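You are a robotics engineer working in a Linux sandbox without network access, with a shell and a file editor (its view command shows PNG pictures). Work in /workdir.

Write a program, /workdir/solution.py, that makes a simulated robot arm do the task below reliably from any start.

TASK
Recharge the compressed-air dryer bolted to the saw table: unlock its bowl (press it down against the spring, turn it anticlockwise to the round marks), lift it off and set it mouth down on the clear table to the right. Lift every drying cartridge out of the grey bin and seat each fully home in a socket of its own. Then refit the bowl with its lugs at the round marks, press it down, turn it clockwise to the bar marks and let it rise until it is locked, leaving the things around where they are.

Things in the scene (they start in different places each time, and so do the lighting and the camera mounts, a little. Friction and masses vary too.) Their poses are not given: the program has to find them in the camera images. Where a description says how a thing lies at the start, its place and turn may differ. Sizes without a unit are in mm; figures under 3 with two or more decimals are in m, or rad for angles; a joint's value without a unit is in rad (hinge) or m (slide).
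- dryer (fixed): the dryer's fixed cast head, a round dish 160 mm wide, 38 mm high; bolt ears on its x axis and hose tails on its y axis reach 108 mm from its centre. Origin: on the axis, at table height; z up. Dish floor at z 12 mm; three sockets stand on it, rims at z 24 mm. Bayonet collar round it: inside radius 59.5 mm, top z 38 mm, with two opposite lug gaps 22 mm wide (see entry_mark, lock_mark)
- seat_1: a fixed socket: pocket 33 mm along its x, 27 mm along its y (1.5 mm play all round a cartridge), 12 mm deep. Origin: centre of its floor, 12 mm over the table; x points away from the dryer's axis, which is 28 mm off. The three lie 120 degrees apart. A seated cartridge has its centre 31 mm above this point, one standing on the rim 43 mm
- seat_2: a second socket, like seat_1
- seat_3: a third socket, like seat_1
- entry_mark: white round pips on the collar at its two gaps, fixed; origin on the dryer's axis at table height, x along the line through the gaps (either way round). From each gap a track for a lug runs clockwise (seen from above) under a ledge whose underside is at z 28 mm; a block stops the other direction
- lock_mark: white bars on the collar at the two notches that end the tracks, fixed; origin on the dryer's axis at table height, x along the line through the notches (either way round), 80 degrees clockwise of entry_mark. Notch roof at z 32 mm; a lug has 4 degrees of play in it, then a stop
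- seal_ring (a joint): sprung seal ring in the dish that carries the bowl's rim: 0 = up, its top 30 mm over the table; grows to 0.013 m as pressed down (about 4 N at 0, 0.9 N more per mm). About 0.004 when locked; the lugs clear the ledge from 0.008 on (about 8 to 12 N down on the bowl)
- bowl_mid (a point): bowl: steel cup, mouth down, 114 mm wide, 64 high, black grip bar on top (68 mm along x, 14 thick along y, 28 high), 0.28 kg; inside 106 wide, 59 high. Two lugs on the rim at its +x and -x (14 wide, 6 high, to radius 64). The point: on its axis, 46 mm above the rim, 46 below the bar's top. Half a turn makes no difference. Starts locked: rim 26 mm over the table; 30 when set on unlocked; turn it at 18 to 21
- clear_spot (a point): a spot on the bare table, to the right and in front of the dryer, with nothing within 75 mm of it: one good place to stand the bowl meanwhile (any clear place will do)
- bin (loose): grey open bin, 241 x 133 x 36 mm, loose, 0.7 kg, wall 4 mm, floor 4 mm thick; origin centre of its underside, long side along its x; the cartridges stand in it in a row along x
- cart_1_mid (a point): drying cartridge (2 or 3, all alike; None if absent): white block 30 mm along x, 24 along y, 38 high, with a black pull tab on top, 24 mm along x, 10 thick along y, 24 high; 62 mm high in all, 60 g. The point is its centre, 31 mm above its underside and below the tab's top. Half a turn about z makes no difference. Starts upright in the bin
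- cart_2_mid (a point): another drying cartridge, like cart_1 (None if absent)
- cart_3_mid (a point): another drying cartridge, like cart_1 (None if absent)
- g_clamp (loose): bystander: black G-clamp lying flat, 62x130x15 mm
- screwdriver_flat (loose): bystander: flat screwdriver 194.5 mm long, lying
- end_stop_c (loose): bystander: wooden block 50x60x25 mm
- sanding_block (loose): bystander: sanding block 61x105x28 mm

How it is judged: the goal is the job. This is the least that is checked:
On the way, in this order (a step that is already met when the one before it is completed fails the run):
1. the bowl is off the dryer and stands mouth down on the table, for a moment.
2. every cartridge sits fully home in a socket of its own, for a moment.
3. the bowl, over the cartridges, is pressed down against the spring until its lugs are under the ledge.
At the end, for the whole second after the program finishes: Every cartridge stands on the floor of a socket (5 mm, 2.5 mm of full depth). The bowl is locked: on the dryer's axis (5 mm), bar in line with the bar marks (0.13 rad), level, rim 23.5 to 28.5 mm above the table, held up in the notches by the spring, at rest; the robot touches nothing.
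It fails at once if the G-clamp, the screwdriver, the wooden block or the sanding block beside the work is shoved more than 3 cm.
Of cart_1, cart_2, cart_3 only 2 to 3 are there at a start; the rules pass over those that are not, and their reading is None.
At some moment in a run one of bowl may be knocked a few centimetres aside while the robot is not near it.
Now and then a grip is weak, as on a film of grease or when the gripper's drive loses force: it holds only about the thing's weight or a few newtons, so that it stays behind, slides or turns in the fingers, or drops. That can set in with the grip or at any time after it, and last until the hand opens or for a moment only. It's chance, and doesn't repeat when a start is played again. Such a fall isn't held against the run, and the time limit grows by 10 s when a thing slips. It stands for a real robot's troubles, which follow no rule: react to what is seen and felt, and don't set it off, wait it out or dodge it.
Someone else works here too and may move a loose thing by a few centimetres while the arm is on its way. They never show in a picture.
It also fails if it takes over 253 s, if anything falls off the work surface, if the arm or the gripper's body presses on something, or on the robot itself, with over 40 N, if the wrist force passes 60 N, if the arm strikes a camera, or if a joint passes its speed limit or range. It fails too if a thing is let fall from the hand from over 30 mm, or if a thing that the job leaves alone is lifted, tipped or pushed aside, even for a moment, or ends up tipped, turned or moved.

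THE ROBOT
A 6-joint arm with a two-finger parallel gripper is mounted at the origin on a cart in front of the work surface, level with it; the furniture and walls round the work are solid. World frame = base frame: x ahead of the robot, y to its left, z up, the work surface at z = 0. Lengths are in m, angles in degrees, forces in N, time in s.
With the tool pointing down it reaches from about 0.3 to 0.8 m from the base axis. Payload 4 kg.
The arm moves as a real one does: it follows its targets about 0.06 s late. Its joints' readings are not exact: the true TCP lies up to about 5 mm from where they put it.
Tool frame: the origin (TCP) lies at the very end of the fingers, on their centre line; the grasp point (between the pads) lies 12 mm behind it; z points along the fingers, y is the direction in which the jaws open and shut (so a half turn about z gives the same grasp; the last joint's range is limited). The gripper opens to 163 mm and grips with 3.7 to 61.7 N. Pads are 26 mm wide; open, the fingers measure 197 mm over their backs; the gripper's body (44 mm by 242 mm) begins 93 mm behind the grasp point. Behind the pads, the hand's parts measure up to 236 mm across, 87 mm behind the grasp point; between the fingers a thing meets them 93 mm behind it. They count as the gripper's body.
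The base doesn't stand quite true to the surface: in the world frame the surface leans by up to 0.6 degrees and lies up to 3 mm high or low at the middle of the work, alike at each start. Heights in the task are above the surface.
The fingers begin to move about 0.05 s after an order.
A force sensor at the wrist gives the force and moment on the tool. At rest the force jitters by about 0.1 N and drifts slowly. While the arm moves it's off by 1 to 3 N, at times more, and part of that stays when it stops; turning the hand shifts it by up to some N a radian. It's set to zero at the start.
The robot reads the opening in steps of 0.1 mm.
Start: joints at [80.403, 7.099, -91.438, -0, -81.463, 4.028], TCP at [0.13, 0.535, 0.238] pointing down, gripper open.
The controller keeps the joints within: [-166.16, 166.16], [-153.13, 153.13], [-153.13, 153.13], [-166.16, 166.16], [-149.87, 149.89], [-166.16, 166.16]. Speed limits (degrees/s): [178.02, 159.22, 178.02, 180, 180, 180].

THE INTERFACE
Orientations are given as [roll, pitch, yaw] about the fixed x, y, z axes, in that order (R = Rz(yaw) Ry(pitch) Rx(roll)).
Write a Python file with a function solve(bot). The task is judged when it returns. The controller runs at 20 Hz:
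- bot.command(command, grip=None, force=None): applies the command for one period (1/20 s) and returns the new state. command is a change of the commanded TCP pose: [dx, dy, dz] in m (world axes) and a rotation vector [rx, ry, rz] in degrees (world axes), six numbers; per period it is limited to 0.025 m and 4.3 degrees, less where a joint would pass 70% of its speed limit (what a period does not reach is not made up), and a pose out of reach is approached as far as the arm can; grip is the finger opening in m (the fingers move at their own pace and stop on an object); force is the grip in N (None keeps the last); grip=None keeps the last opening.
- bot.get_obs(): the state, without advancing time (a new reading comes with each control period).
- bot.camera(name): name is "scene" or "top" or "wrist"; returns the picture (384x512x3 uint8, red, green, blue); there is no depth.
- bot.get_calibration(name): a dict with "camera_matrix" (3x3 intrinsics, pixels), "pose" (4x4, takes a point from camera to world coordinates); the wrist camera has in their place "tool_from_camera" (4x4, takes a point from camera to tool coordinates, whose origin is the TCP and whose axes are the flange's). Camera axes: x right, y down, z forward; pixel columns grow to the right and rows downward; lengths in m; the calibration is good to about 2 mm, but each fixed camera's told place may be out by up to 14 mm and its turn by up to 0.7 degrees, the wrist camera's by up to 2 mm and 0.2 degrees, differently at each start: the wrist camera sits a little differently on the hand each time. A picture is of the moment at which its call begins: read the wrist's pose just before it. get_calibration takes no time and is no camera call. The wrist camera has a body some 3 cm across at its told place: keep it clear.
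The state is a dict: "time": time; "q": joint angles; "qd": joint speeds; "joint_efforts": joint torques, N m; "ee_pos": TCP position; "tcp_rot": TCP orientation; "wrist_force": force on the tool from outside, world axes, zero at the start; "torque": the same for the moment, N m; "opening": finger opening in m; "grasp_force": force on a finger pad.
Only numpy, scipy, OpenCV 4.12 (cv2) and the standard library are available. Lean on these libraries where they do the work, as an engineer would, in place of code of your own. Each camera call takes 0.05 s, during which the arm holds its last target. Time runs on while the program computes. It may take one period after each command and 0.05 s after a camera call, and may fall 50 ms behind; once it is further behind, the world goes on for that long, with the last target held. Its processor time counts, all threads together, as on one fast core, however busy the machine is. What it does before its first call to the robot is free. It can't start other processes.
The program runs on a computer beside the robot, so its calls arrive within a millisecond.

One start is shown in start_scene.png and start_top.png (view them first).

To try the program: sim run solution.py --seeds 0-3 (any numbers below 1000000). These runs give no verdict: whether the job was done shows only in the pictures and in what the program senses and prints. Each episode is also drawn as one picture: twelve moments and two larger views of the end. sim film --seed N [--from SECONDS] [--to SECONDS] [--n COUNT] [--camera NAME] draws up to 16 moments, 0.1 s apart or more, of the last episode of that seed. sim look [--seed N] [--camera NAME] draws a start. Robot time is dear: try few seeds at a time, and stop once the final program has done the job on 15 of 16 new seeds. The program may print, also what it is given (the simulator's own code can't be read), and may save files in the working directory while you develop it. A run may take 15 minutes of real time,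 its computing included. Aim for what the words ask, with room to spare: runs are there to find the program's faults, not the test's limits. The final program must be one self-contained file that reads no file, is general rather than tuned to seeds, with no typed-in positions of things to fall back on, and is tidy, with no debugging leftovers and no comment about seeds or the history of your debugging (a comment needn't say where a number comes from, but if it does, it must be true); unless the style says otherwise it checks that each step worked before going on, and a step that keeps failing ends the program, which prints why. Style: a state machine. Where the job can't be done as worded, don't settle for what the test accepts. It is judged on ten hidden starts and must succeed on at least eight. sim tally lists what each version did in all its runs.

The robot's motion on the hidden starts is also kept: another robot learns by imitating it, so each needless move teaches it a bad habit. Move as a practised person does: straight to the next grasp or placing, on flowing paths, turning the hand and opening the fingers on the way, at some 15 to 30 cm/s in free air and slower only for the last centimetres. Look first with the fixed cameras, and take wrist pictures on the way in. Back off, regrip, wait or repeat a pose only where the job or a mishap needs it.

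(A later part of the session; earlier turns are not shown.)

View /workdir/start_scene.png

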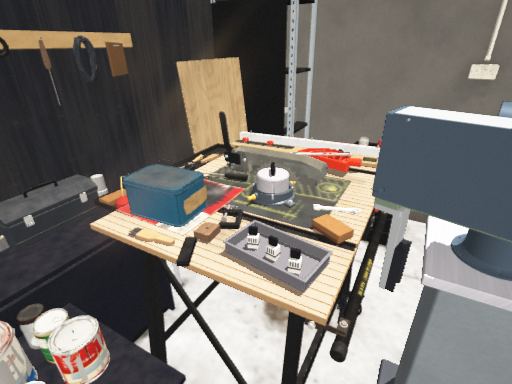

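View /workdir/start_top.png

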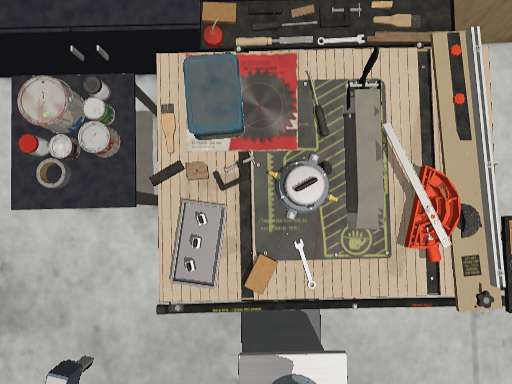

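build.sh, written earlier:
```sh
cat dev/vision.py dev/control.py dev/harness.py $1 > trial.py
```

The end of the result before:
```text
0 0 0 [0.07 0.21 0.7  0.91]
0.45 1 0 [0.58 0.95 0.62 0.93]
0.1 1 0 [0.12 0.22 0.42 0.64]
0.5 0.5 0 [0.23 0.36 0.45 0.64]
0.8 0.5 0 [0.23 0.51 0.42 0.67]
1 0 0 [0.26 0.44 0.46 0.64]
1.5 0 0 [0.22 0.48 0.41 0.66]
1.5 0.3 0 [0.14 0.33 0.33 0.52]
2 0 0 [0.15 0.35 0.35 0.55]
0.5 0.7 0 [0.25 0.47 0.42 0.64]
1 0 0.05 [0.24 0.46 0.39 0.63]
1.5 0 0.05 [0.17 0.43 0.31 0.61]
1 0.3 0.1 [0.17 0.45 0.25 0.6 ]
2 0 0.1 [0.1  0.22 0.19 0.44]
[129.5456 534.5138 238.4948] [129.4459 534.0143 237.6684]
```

```bash
cd /workdir; python3 - <<'EOF'
s=open('dev/control.py').read()
s=s.replace('''        self.trim = np.zeros(3)       # makes up for the joints' friction when moving slowly
''','''        self.bias = np.zeros(2)       # steady part of the trim that makes up for joint friction
''')
a=s.index("        if self.yielding:"); b=s.index("        for _ in range(2 + lead")
s=s[:a]+'''        trim = self.bias
        if self.yielding:
            moment = self.state["torque"] - self.unloaded[:3]
            sideways = np.array([-moment[1], moment[0]]) / SENSOR_LEVER
            self.across.goal = self.across.goal + capped(sideways - capped(sideways, 2.5), 8.0) * 0.04 * MM
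        elif self.across.remaining() < 0.8 * MM:
            miss = capped(self.across.goal - self.pose[:2, 3], 1.5 * MM)
            outward = self.pose[:2, 3] / length(self.pose[:2, 3])
            self.bias = capped(self.bias + 0.04 * miss, MM)
            trim = self.bias + 1.2 * miss - 0.7 * outward * (miss @ outward)
'''+s[b:]
s=s.replace("target[:3, 3] + self.trim - self.sent","target[:3, 3] + [*trim, 0] - self.sent")
s=s.replace("FORCE_LIMIT = 32.0","FORCE_LIMIT = 40.0")
s=s.replace('''        touched = arm.lower(self.rim_height(SOCKET_FLOOR - 5 * MM), self.rim_height(SOCKET_RIM + 6 * MM), 0.02, 3.0, self.rim_height(SOCKET_RIM + 1.5 * MM))
''','''        floor, rim = self.rim_height(SOCKET_FLOOR), self.rim_height(SOCKET_RIM)
        touched = arm.lower(floor - 5 * MM, rim + 5 * MM, 0.022, narrow=rim + 1.5 * MM, gently=floor + 3 * MM)
''')
s=s.replace("touch=3.0, narrow=None):","touch=3.0, narrow=None, gently=-1.0):")
s=s.replace("            if narrow and narrow <","            if self.height < gently:\n                self.up.speed = 0.012\n            if narrow and narrow <")
s=s.replace("TAB_FORCE = 40.0, 18.0","TAB_FORCE = 40.0, 15.0")
open('dev/control.py','w').write(s)
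s=open('dev/vision.py').read()
s=s.replace("(24, 10, 25), (0, 0, 49.5), 3)","(24, 10, 25), (0, 0, 49.5), 3.5)").replace("block((30, 24, 38)","block((29.3, 23.6, 38)")
s=s.replace("def distinct(matches):","def distinct(matches, apart=0.022):").replace("> 0.022 for other","> apart for other")
s=s.replace("match.pose[:3, 3], 0.015)])","match.pose[:3, 3], 0.015)], 0.032)")
open('dev/vision.py','w').write(s)
EOF
cat > go.sh <<'EOF'
sh build.sh $2; sim run trial.py --seeds $1 | tee out.txt
for k in $(grep -o 'key [0-9]*' out.txt | cut -c5-); do echo "== $k"; grep -E "${3:-.}" data/run_$k.txt; done
EOF
sh go.sh 1-4
```

```text
seed 1: ran (38.62 s, 0.07 s of it while the program computed)
  peaks (forces smoothed over 0.04 s; joint_speed as a share of its limit): {'wrist_N': 14.29, 'joint_speed': 0.61}
  printed:
    key 5076
    Done: 3 cartridges seated, bowl locked.
seed 2: ran (39.05 s, 0.05 s of it while the program computed)
  peaks (forces smoothed over 0.04 s; joint_speed as a share of its limit): {'wrist_N': 14.66, 'joint_speed': 0.61}
  printed:
    key 5380
    Done: 3 cartridges seated, bowl locked.
seed 3: ran (38.87 s, 0.07 s of it while the program computed)
  peaks (forces smoothed over 0.04 s; joint_speed as a share of its limit): {'wrist_N': 19.43, 'joint_speed': 0.6}
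  printed:
    key 9027
    Done: 3 cartridges seated, bowl locked.
seed 4: ran (39.57 s, 0.07 s of it while the program computed)
  peaks (forces smoothed over 0.04 s; joint_speed as a share of its limit): {'wrist_N': 14.34, 'joint_speed': 0.62}
  printed:
    key 3847
    Done: 3 cartridges seated, bowl locked.
seed 1 drawn, picture: /workdir/pics/film_10_1.png
seed 2 drawn, picture: /workdir/pics/film_10_2.png
seed 3 drawn, picture: /workdir/pics/film_10_3.png
seed 4 drawn, picture: /workdir/pics/film_10_4.png
4 run
== 5076
 0.17 #0 survey 0.76 [545.1  51.4  26. ] y158.4 3 [ 0.4011 -0.1136  0.    ] 0.1007
 2.42 #1 bowl 0.76 [552.1  37.5  21.8] y159.3 d[  7.  -14.   -4.2] 0.9 
 2.42 #1 marks 0.88 [552.1  37.7  -4.2] y59.6 d[0.  0.3 0. ] 0.3 
 3.07 #2 bowl 0.92 [551.6  37.1  21.2] y159.5 d[-0.5 -0.4 -0.6] 0.2 
 3.07 #2 marks 0.79 [551.9  37.3  -4.8] y59.6 d[0.3 0.2 0. ] 0.1 
 3.97 #2 table -0.0035 -0.0048
 7.07 #3 held 0.76 [  0.3   0.  -64. ] y0.0 d[ 0.3  0.  -0. ] 0.0 
 9.12 #3 parked 1.00 [ 407.9 -127.8   -4.5] y59.6 11.8939
 9.37 #4 choose 0.85 [492.1 271.5  -0. ] y160.2 [0.8, 0.78, 0.75]
 9.42 #4 sockets 0.63 [551.9  37.3  -3.5] y79.6 20.0 [0.63, 0.35, 0.32, 0.25, 0.25, 0.25, 0.24, 0.24, 0.23, 0.23, 0.22, 0.21]
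11.02 #5 cartridge 0.70 [556.8 250.9   0.1] y148.0 d[ 0.2 -1.9 -0.5] -2.0 
11.57 #6 cartridge 0.85 [557.3 250.5  -0.4] y148.3 d[ 0.5 -0.4 -0.4] 0.2 
13.62 #7 held 0.97 [  0.9   0.  -42.8] y0.0 d[0.7 0.  0. ] 0.0 
13.62 #7 sockets 0.78 [552.7  37.1  -3.5] y79.7 d[ 0.8 -0.2 -0. ] 0.1 
13.62 #7 dryer 0.79 [552.7  37.1  -3.5] y59.6 d[ 0.8 -0.2 -0. ] -0.0 
14.22 #8 held 0.89 [  0.8   0.  -42.8] y0.0 d[-0.1  0.   0. ] 0.0 
14.22 #8 sockets 0.81 [552.8  37.   -3.5] y79.1 d[ 0.  -0.1 -0. ] -0.6 
14.22 #8 dryer 0.81 [552.7  36.9  -3.5] y59.6 d[-0.1 -0.2 -0. ] -0.0 
15.67 #8 seat 0.0502 -0.0012 [0.0003 0.0002] [-5.9897  0.1574 14.0546] [-0.1505  0.577  -0.0281]
16.12 #9 seated 0.85 [573.6  19.3   5.7] y-40.8 d[-0.3  0.8 -2.8] 0.1 
16.22 #10 choose 0.68 [491.9 270.8  -0. ] y159.9 [0.82, 0.76]
17.17 #11 cartridge 0.00 
17.47 #12 cartridge 0.70 [490.7 277.5  -0.4] y154.8 d[ 0.6 -3.1 -1. ] 4.8 
17.72 #13 cartridge 0.85 [490.8 277.5  -0.6] y155.7 d[ 0.1 -0.  -0.2] 0.9 
19.87 #14 held 0.92 [  0.6   0.  -43. ] y0.0 d[0.6 0.  0. ] 0.0 
19.87 #14 dryer 0.67 [552.4  37.4  -3.5] y59.6 d[-0.3  0.5 -0. ] 0.0 
20.42 #15 held 0.97 [  0.7   0.  -43. ] y0.0 d[0.1 0.  0. ] 0.0 
20.42 #15 dryer 0.81 [551.9  37.   -3.5] y59.6 d[-0.4 -0.3 -0. ] 0.0 
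21.92 #15 seat 0.0503 -0.0014 [0.0004 0.0001] [-4.7178 -2.2226 14.9694] [-0.4163  0.5377  0.0015]
22.37 #16 seated 0.86 [525.3  28.    7. ] y-160.9 d[-0.2  0.1 -1.6] 0.0 
22.47 #17 choose 0.68 [491.8 270.9  -0. ] y160.0 [0.75]
23.47 #18 cartridge 0.86 [423.5 288.9   0.9] y-7.0 d[-0.2 -2.6  0.3] -7.0 
24.02 #19 cartridge 0.85 [423.6 289.4  -0.6] y-8.3 d[ 0.1  0.5 -1.5] -1.3 
26.27 #20 held 0.83 [  0.2   0.  -42.7] y0.0 d[0.5 0.  0. ] 0.0 
26.27 #20 dryer 0.71 [552.3  37.4  -3.5] y59.6 d[ 0.3  0.4 -0. ] -0.1 
26.82 #21 held 0.83 [  0.3  -0.  -42.7] y-0.0 d[ 0.1 -0.   0. ] -0.0 
26.82 #21 dryer 0.79 [552.1  37.   -3.4] y59.5 d[-0.2 -0.4  0. ] -0.0 
28.27 #21 seat 0.0503 -0.0011 [0.0003 0.0002] [-1.7145 -1.677  13.2227] [-0.3262  0.416  -0.0038]
28.72 #22 seated 0.82 [557.5  64.4   7.6] y79.0 d[ 0.1 -0.1 -1. ] -0.0 
28.82 #23 choose 0.68 [491.5 269.9  -0. ] y159.9 []
29.67 #24 bowl 0.95 [ 407.9 -127.9   -4.5] y60.0 d[ 0.  -0.1 -0. ] 0.4 
30.22 #25 bowl 0.75 [ 407.9 -127.1   -4.5] y59.8 d[-0.   0.8 -0. ] -0.2 
32.32 #26 held 0.77 [ -0.5   0.  -65.2] y0.0 d[-0.3  0.  -0. ] 0.0 
32.32 #26 dryer 0.75 [551.8  37.5  -3.5] y59.7 d[-0.4  0.4 -0. ] 0.1 
32.87 #27 held 0.75 [ -0.6   0.  -65.2] y0.0 d[-0.1  0.  -0. ] 0.0 
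32.87 #27 dryer 0.85 [552.3  37.1  -3.4] y59.6 d[ 0.5 -0.4  0. ] -0.0 
37.07 #28 locked 0.92 [552.1  38.2  21.4] y-19.5 d[-0.1  1.1 -1.2] 0.9 
*** Done: 3 cartridges seated, bowl locked.
== 5380
 0.15 #0 survey 0.92 [566.6  48.2  26. ] y111.7 3 [ 0.4166 -0.1288  0.    ] 0.1007
 2.45 #1 bowl 0.82 [555.6  47.   21. ] y111.6 d[-11.   -1.2  -5. ] -0.1 
 2.45 #1 marks 0.82 [555.7  47.1  -5. ] y12.5 d[0.1 0.1 0. ] 0.9 
 3.00 #2 bowl 0.88 [554.7  48.3  20.9] y111.8 d[-0.9  1.2 -0.1] 0.2 
 3.00 #2 marks 0.80 [554.8  48.2  -5.1] y12.5 d[ 0.2 -0.1  0. ] 0.7 
 3.90 #2 table -0.0035 -0.0051
 7.00 #3 held 0.83 [  0.5  -0.  -64. ] y0.0 d[ 0.5 -0.  -0. ] 0.0 
 9.05 #3 parked 1.00 [ 404.9 -128.8   -4.3] y12.5 6.4935
 9.30 #4 choose 0.98 [525.2 293.7  -0. ] y164.5 [0.74, 0.7, 0.66]
 9.35 #4 sockets 0.72 [556.9  48.1  -3.5] y32.5 20.0 [0.72, 0.44, 0.41, 0.34, 0.32, 0.31, 0.31, 0.3, 0.29, 0.25, 0.25, 0.25]
11.00 #5 cartridge 0.58 [513.2 280.1  -0.3] y147.7 d[-1.5 -3.7 -0.7] -2.3 
11.55 #6 cartridge 0.90 [513.4 279.1  -0.6] y148.9 d[ 0.1 -1.  -0.4] 1.2 
13.55 #7 held 0.92 [  0.4  -0.  -43.1] y-0.0 d[ 0.3 -0.   0. ] -0.0 
13.55 #7 sockets 0.83 [555.4  46.7  -3.5] y32.4 d[ 0.6 -1.5 -0. ] -0.1 
13.55 #7 dryer 0.82 [555.4  46.7  -3.5] y12.6 d[ 0.6 -1.5 -0. ] 0.0 
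14.15 #8 held 0.95 [  0.3   0.  -43. ] y-0.0 d[-0.  0.  0.] -0.0 
14.15 #8 sockets 0.83 [555.1  47.8  -3.6] y32.5 d[-0.3  1.1 -0. ] 0.1 
14.15 #8 dryer 0.83 [555.1  47.8  -3.6] y12.5 d[-0.3  1.1 -0. ] -0.0 
15.65 #8 seat 0.0501 -0.0014 [0.0004 0.0002] [-3.5054  0.1963 15.5058] [ 0.1969  0.5404 -0.0105]
16.10 #9 seated 0.72 [530.1  61.    7.6] y152.4 d[-0.2  0.3 -0.9] -0.2 
16.20 #10 choose 0.67 [524.8 292.3   0. ] y164.4 [0.73, 0.63]
16.95 #11 cartridge 0.00 
17.20 #12 cartridge 0.70 [582.8 263.3  -1. ] y21.5 d[-2.  -3.3 -1.5] 6.5 
17.50 #13 cartridge 0.86 [583.1 262.7  -0.9] y22.1 d[ 0.3 -0.6  0.1] 0.6 
19.45 #14 held 0.63 [ -0.2   0.  -42.9] y0.0 d[-0.1  0.   0. ] 0.0 
19.45 #14 dryer 0.70 [555.9  46.8  -3.5] y12.5 d[ 0.8 -0.9 -0. ] -0.0 
20.05 #15 held 0.66 [ -0.2   0.  -42.9] y0.0 d[-0.  0.  0.] 0.0 
20.05 #15 dryer 0.79 [555.7  47.7  -3.5] y12.6 d[-0.2  0.9 -0. ] 0.1 
21.60 #15 seat 0.0496 -0.0019 [0.0003 0.0001] [-2.2833 -2.447  15.2943] [-0.3353  0.407  -0.0106]
22.10 #16 seated 0.85 [579.3  62.7   7. ] y32.6 d[ 0.  -0.1 -1.5] 0.0 
22.20 #17 choose 0.67 [524.7 292.2   0. ] y164.1 [0.73]
23.20 #18 cartridge 0.58 [451.1 306.    0.3] y117.6 d[-5.6  0.2 -0.1] -2.4 
23.80 #19 cartridge 0.90 [454.  300.7  -0.4] y125.1 d[ 2.9 -5.3 -0.7] 7.5 
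24.10 #20 cartridge 0.88 [454.1 300.8  -0.5] y125.2 d[ 0.1  0.1 -0.1] 0.1 
26.35 #21 held 0.92 [  0.2   0.  -42.8] y0.0 d[0.2 0.  0. ] 0.0 
26.35 #21 dryer 0.79 [555.4  47.3  -3.5] y12.5 d[-0.3 -0.5  0. ] -0.1 
26.95 #22 held 0.95 [  0.1   0.  -42.8] y-0.0 d[-0.  0.  0.] -0.0 
26.95 #22 dryer 0.81 [555.2  47.6  -3.5] y12.5 d[-0.2  0.3  0. ] 0.0 
28.40 #22 seat 0.0505 -0.0009 [0.0004 0.0001] [-1.8776  0.3565  6.9829] [0.0648 0.2082 0.0065]
28.85 #23 seated 0.77 [556.6  20.4   7.2] y-88.0 d[ 0.2  0.7 -1.3] -0.5 
28.95 #24 choose 0.97 [525.1 293.6   0. ] y164.4 []
29.80 #25 bowl 0.57 [ 401.9 -118.4   -4.3] y12.5 d[-2.9 10.4  0. ] -0.0 
30.55 #26 bowl 0.77 [ 402.6 -118.1   -4.5] y12.9 d[ 0.7  0.3 -0.2] 0.4 
32.65 #27 held 0.79 [ -0.1   0.  -65. ] y-0.0 d[-0.4  0.  -0. ] -0.0 
32.65 #27 dryer 0.77 [555.9  49.1  -3.5] y12.5 d[0.7 1.5 0. ] 0.1 
33.25 #28 held 0.78 [ -0.1   0.  -65. ] y-0.0 d[ 0.  0. -0.] -0.0 
33.25 #28 dryer 0.86 [555.6  48.1  -3.5] y12.5 d[-0.3 -0.9  0. ] -0.0 
37.50 #29 locked 0.88 [554.8  48.3  21.8] y-67.5 d[-0.8  0.2 -0.7] 0.0 
*** Done: 3 cartridges seated, bowl locked.
== 9027
 0.17 #0 survey 0.69 [582.5 -31.9  26. ] y137.6 3 [ 0.3935 -0.0829  0.    ] 0.087
 2.72 #1 bowl 0.92 [576.5 -13.3  23.8] y137.2 d[-6.  18.6 -2.2] -0.4 
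 2.72 #1 marks 0.84 [576.8 -13.   -2.2] y36.5 d[0.3 0.3 0. ] -0.7 
 3.17 #2 bowl 0.92 [576.4 -13.6  22.3] y137.2 d[-0.1 -0.4 -1.5] 0.0 
 3.17 #2 marks 0.82 [576.8 -13.3  -3.7] y36.5 d[0.4 0.3 0. ] -0.7 
 4.17 #2 table -0.0034 -0.0037
 7.32 #3 held 0.71 [  0.3   0.  -64. ] y0.0 d[ 0.3  0.  -0. ] 0.0 
 9.12 #3 parked 1.00 [387.8 -64.6  -4.4] y36.5 15.3206
 9.37 #4 choose 1.00 [475.6 278.6  -0. ] y164.2 [0.79, 0.72, 0.69]
 9.42 #4 sockets 0.37 [572.6 -11.2  -3.4] y56.5 20.0 [0.37, 0.24, 0.21, 0.2, 0.2, 0.2, 0.2, 0.18, 0.18, 0.17, 0.17, 0.16]
10.77 #5 cartridge 0.95 [474.9 260.8   0.6] y4.5 d[ 3.4 -5.8  0. ] 4.5 
11.32 #6 cartridge 0.91 [475.7 260.6   0.6] y4.8 d[ 0.8 -0.2 -0. ] 0.3 
13.57 #7 held 0.51 [ -0.6   0.  -42.6] y0.0 d[-0.6  0.   0. ] 0.0 
13.57 #7 sockets 0.72 [576.8 -12.8  -3.5] y56.5 d[ 0.   0.5 -0. ] -0.0 
13.57 #7 dryer 0.71 [576.8 -12.9  -3.5] y36.4 d[ 0.1  0.4 -0. ] -0.1 
14.12 #8 held 0.44 [ -0.6   0.  -42.6] y0.0 d[-0.  0.  0.] 0.0 
14.12 #8 sockets 0.73 [576.7 -13.3  -3.5] y56.4 d[-0.1 -0.4 -0. ] 0.0 
14.12 #8 dryer 0.76 [576.7 -13.3  -3.5] y36.5 d[-0.1 -0.4 -0. ] 0.0 
15.22 #8 seat 0.0566 0.0049 [0.0004 0.0002] [-2.2614 -3.8161 17.5487] [-0.4848  0.4166 -0.0085]
15.67 #9 seated 0.96 [549.5 -11.3   7.5] y176.5 d[ 0.7  0.3 -1.1] 0.1 
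15.77 #10 choose 1.00 [475.6 278.6  -0. ] y164.2 [0.8, 0.72]
16.72 #11 cartridge 0.00 
16.97 #12 cartridge 0.86 [544.3 255.4   1.2] y141.0 d[ 4.7 -6.6  0.6] 6.0 
17.27 #13 cartridge 0.95 [544.5 255.3   0.8] y141.3 d[ 0.2 -0.1 -0.3] 0.3 
19.57 #14 held 0.84 [  0.4   0.  -42.6] y0.0 d[0.5 0.  0. ] 0.0 
19.57 #14 dryer 0.76 [577.  -13.4  -3.4] y36.5 d[ 0.2 -0.1 -0. ] 0.0 
20.12 #15 held 0.97 [  0.5   0.  -42.6] y0.0 d[0. 0. 0.] 0.0 
20.12 #15 dryer 0.75 [577.  -13.8  -3.4] y36.5 d[ 0.  -0.4  0. ] -0.0 
21.52 #15 seat 0.051 -0.0003 [0.0002 0.0002] [-2.167  -1.6433 13.6535] [-0.1386  0.4663 -0.    ]
21.97 #16 seated 0.92 [589.5 -38.2   7.6] y-63.7 d[-0.   0.7 -1. ] -0.1 
22.07 #17 choose 1.00 [475.6 278.6  -0. ] y164.2 [0.8]
23.37 #18 cartridge 0.90 [415.7 279.7   1.1] y156.6 d[ 4.  -7.4  0.5] 6.6 
23.87 #19 cartridge 0.95 [415.9 279.9   0.6] y156.8 d[ 0.2  0.2 -0.5] 0.1 
26.27 #20 held 0.92 [  0.5   0.  -43. ] y0.0 d[0.7 0.  0. ] 0.0 
26.27 #20 dryer 0.60 [576.7 -13.2  -3.4] y36.5 d[-0.3  0.6 -0. ] 0.0 
26.82 #21 held 0.84 [  0.5   0.  -43. ] y0.0 d[0. 0. 0.] 0.0 
26.82 #21 dryer 0.75 [576.7 -13.6  -3.4] y36.4 d[ 0.  -0.3  0. ] -0.0 
28.62 #21 seat None -0.0051 [0.0001 0.0002] [ 0.4393 -0.2902  1.1413] [-0.0268 -0.066  -0.0017]
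29.12 #22 seated 0.95 [591.6   9.3   7.3] y56.2 d[-0.6 -0.5 -1.3] -0.2 
29.22 #23 choose 1.00 [475.6 278.6  -0. ] y164.2 []
29.97 #24 bowl 0.63 [380.9 -56.1  -4.5] y32.2 d[-6.9  8.5 -0. ] -4.3 
30.57 #25 bowl 0.80 [381.2 -55.4  -4.7] y36.9 d[ 0.3  0.7 -0.2] 4.8 
32.52 #26 held 0.75 [ -0.4   0.  -65. ] y0.0 d[-0.4  0.   0. ] 0.0 
32.52 #26 dryer 0.78 [576.4 -13.3  -3.4] y36.4 d[-0.3  0.3 -0. ] 0.0 
33.07 #27 held 0.75 [ -0.4   0.  -65. ] y0.0 d[0. 0. 0.] 0.0 
33.07 #27 dryer 0.88 [576.7 -13.3  -3.4] y36.4 d[ 0.2 -0.1  0. ] 0.0 
37.32 #28 locked 0.88 [575.9 -13.   21.8] y-43.3 d[-0.8  0.3 -0.8] 0.2 
*** Done: 3 cartridges seated, bowl locked.
== 3847
 0.17 #0 survey 0.84 [588.6  10.9  26. ] y133.0 3 [ 0.3966 -0.1271  0.    ] 0.1013
 2.62 #1 bowl 0.67 [600.9   4.5  16.7] y133.6 d[12.3 -6.4 -9.3] 0.6 
 2.62 #1 marks 0.58 [600.4   4.6  -9.3] y32.0 d[-0.5  0.   0. ] -1.6 
 3.27 #2 bowl 0.86 [599.4   5.4  20.7] y133.5 d[-1.5  0.8  3.9] -0.0 
 3.27 #2 marks 0.82 [599.8   5.5  -5.3] y32.8 d[0.3 0.2 0. ] -0.8 
 4.12 #2 table -0.0029 -0.0053
 7.32 #3 held 0.77 [  0.5   0.  -64. ] y0.0 d[ 0.5  0.  -0. ] 0.0 
 9.37 #3 parked 1.00 [ 407.8 -132.7   -4.4] y32.8 8.7315
 9.62 #4 choose 0.73 [502.9 266.1  -0. ] y-7.4 [0.75, 0.63, 0.61]
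 9.67 #4 sockets 0.49 [601.6   1.4  -2.9] y52.8 20.0 [0.49, 0.29, 0.25, 0.22, 0.2, 0.2, 0.2, 0.2, 0.19, 0.19, 0.19, 0.18]
11.22 #5 cartridge 0.86 [431.1 265.9   0.7] y161.2 d[-8.  -0.2 -0.4] -3.8 
11.82 #6 cartridge 0.92 [431.4 266.1  -0.6] y161.4 d[ 0.4  0.2 -1.3] 0.2 
14.12 #7 held 0.94 [  0.3   0.  -43.2] y0.0 d[0.5 0.  0. ] 0.0 
14.12 #7 sockets 0.70 [600.   6.  -3.] y52.5 d[ 0.2  0.5 -0. ] -0.3 
14.12 #7 dryer 0.76 [600.    5.9  -3. ] y32.7 d[ 0.3  0.4 -0. ] -0.1 
14.67 #8 held 0.81 [  0.3   0.  -43.2] y0.0 d[-0.  0.  0.] 0.0 
14.67 #8 sockets 0.67 [599.9   5.4  -3. ] y52.7 d[-0.2 -0.5 -0. ] 0.2 
14.67 #8 dryer 0.71 [600.    5.3  -3. ] y32.7 d[-0.1 -0.6 -0. ] -0.0 
16.22 #8 seat 0.0505 -0.0018 [0.0003 0.0002] [-2.0656  0.37   15.3954] [-0.2046  0.4598 -0.0196]
16.72 #9 seated 0.74 [572.2   9.2   7.3] y172.7 d[-0.   0.3 -1.8] 0.1 
16.82 #10 choose 0.73 [503. 266.  -0.] y-7.4 [0.63, 0.61]
17.67 #11 cartridge 0.72 [563.3 254.7   0.3] y18.2 d[-7.2  2.5 -0.8] 18.2 
18.27 #12 cartridge 0.85 [563.8 254.4  -0.3] y18.2 d[ 0.5 -0.3 -0.6] -0.0 
20.37 #13 held 0.83 [  0.3   0.  -43. ] y0.0 d[0.3 0.  0. ] 0.0 
20.37 #13 dryer 0.62 [600.5   5.9  -2.9] y32.7 d[ 0.5  0.6 -0. ] -0.0 
20.92 #14 held 0.89 [  0.4   0.  -42.9] y0.0 d[0.1 0.  0. ] 0.0 
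20.92 #14 dryer 0.72 [600.2   5.3  -2.9] y32.7 d[-0.3 -0.6  0. ] -0.0 
22.42 #14 seat 0.0505 -0.0015 [0.0004 0.0001] [-1.5683  0.2853 12.0782] [0.0325 0.388  0.0037]
22.92 #15 seated 0.88 [617.2  27.3   6.8] y52.7 d[-0.  -0.2 -2.2] 0.1 
23.02 #16 choose 0.73 [503.  265.9  -0. ] y-7.4 [0.59]
23.92 #17 cartridge 0.71 [499.  263.3   0.4] y30.3 d[-5.8  1.3 -0.7] 0.3 
24.52 #18 cartridge 0.86 [499.3 263.3  -0.6] y30.2 d[ 0.3 -0.  -1. ] -0.1 
26.87 #19 held 0.92 [  0.1   0.  -42.4] y0.0 d[0.3 0.  0. ] 0.0 
26.87 #19 dryer 0.48 [599.9   5.3  -2.9] y32.6 d[-0.3 -0.   0. ] -0.0 
27.42 #20 held 0.92 [  0.2   0.  -42.3] y0.0 d[0.1 0.  0. ] 0.0 
27.42 #20 dryer 0.71 [600.2   4.5  -2.9] y32.7 d[ 0.3 -0.8 -0. ] 0.0 
28.97 #20 seat 0.0498 -0.0016 [0.0004 0.0002] [-1.7061 -1.441  14.718 ] [-0.1365  0.4503 -0.0041]
29.47 #21 seated 0.84 [611.4 -21.6   7. ] y-67.1 d[ 0.4 -0.2 -2.1] 0.3 
29.57 #22 choose 0.73 [503.  265.9  -0. ] y-7.4 []
30.42 #23 bowl 0.90 [ 402.7 -124.1   -4.4] y33.1 d[-5.1  8.5  0. ] 0.3 
30.97 #24 bowl 0.86 [ 402.9 -123.5   -4.4] y33.7 d[ 0.2  0.6 -0. ] 0.6 
33.17 #25 held 0.79 [ -0.3   0.  -64.6] y-0.0 d[-0.5  0.  -0. ] -0.0 
33.17 #25 dryer 0.86 [599.5   5.6  -2.9] y32.7 d[-0.7  1.1 -0. ] 0.1 
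33.72 #26 held 0.75 [ -0.3   0.  -64.7] y0.0 d[-0.  0. -0.] 0.0 
33.72 #26 dryer 0.88 [600.    5.2  -2.9] y32.7 d[ 0.5 -0.4  0. ] -0.0 
38.02 #27 locked 0.90 [599.1   5.9  21.2] y-47.0 d[-0.9  0.7 -1.9] 0.3 
*** Done: 3 cartridges seated, bowl locked.
```

View /workdir/pics/film_10_3.png

```bash
cd /workdir; python3 pl.py 9027; cat > sh.py <<'E'
import sys
from dev.u import *
out=[]
for a in sys.argv[1:]:
    k,ids=a.split(':'); d=pickle.load(open(f'data/run_{k}.pkl','rb'))
    for i in ids.split(','):
        im=d['pics'][int(i)]['img'].copy(); cv2.putText(im,f"{k} #{i} {d['pics'][int(i)]['obs']['time']:.1f}",(5,15),0,.5,(255,0,0)); out.append(im)
save('v2.png',grid(out,4))
E
python3 sh.py 9027:5,6,7,8,20,21,11,24,4 5380:18,19,25
```

View /workdir/v.png

View /workdir/v2.png

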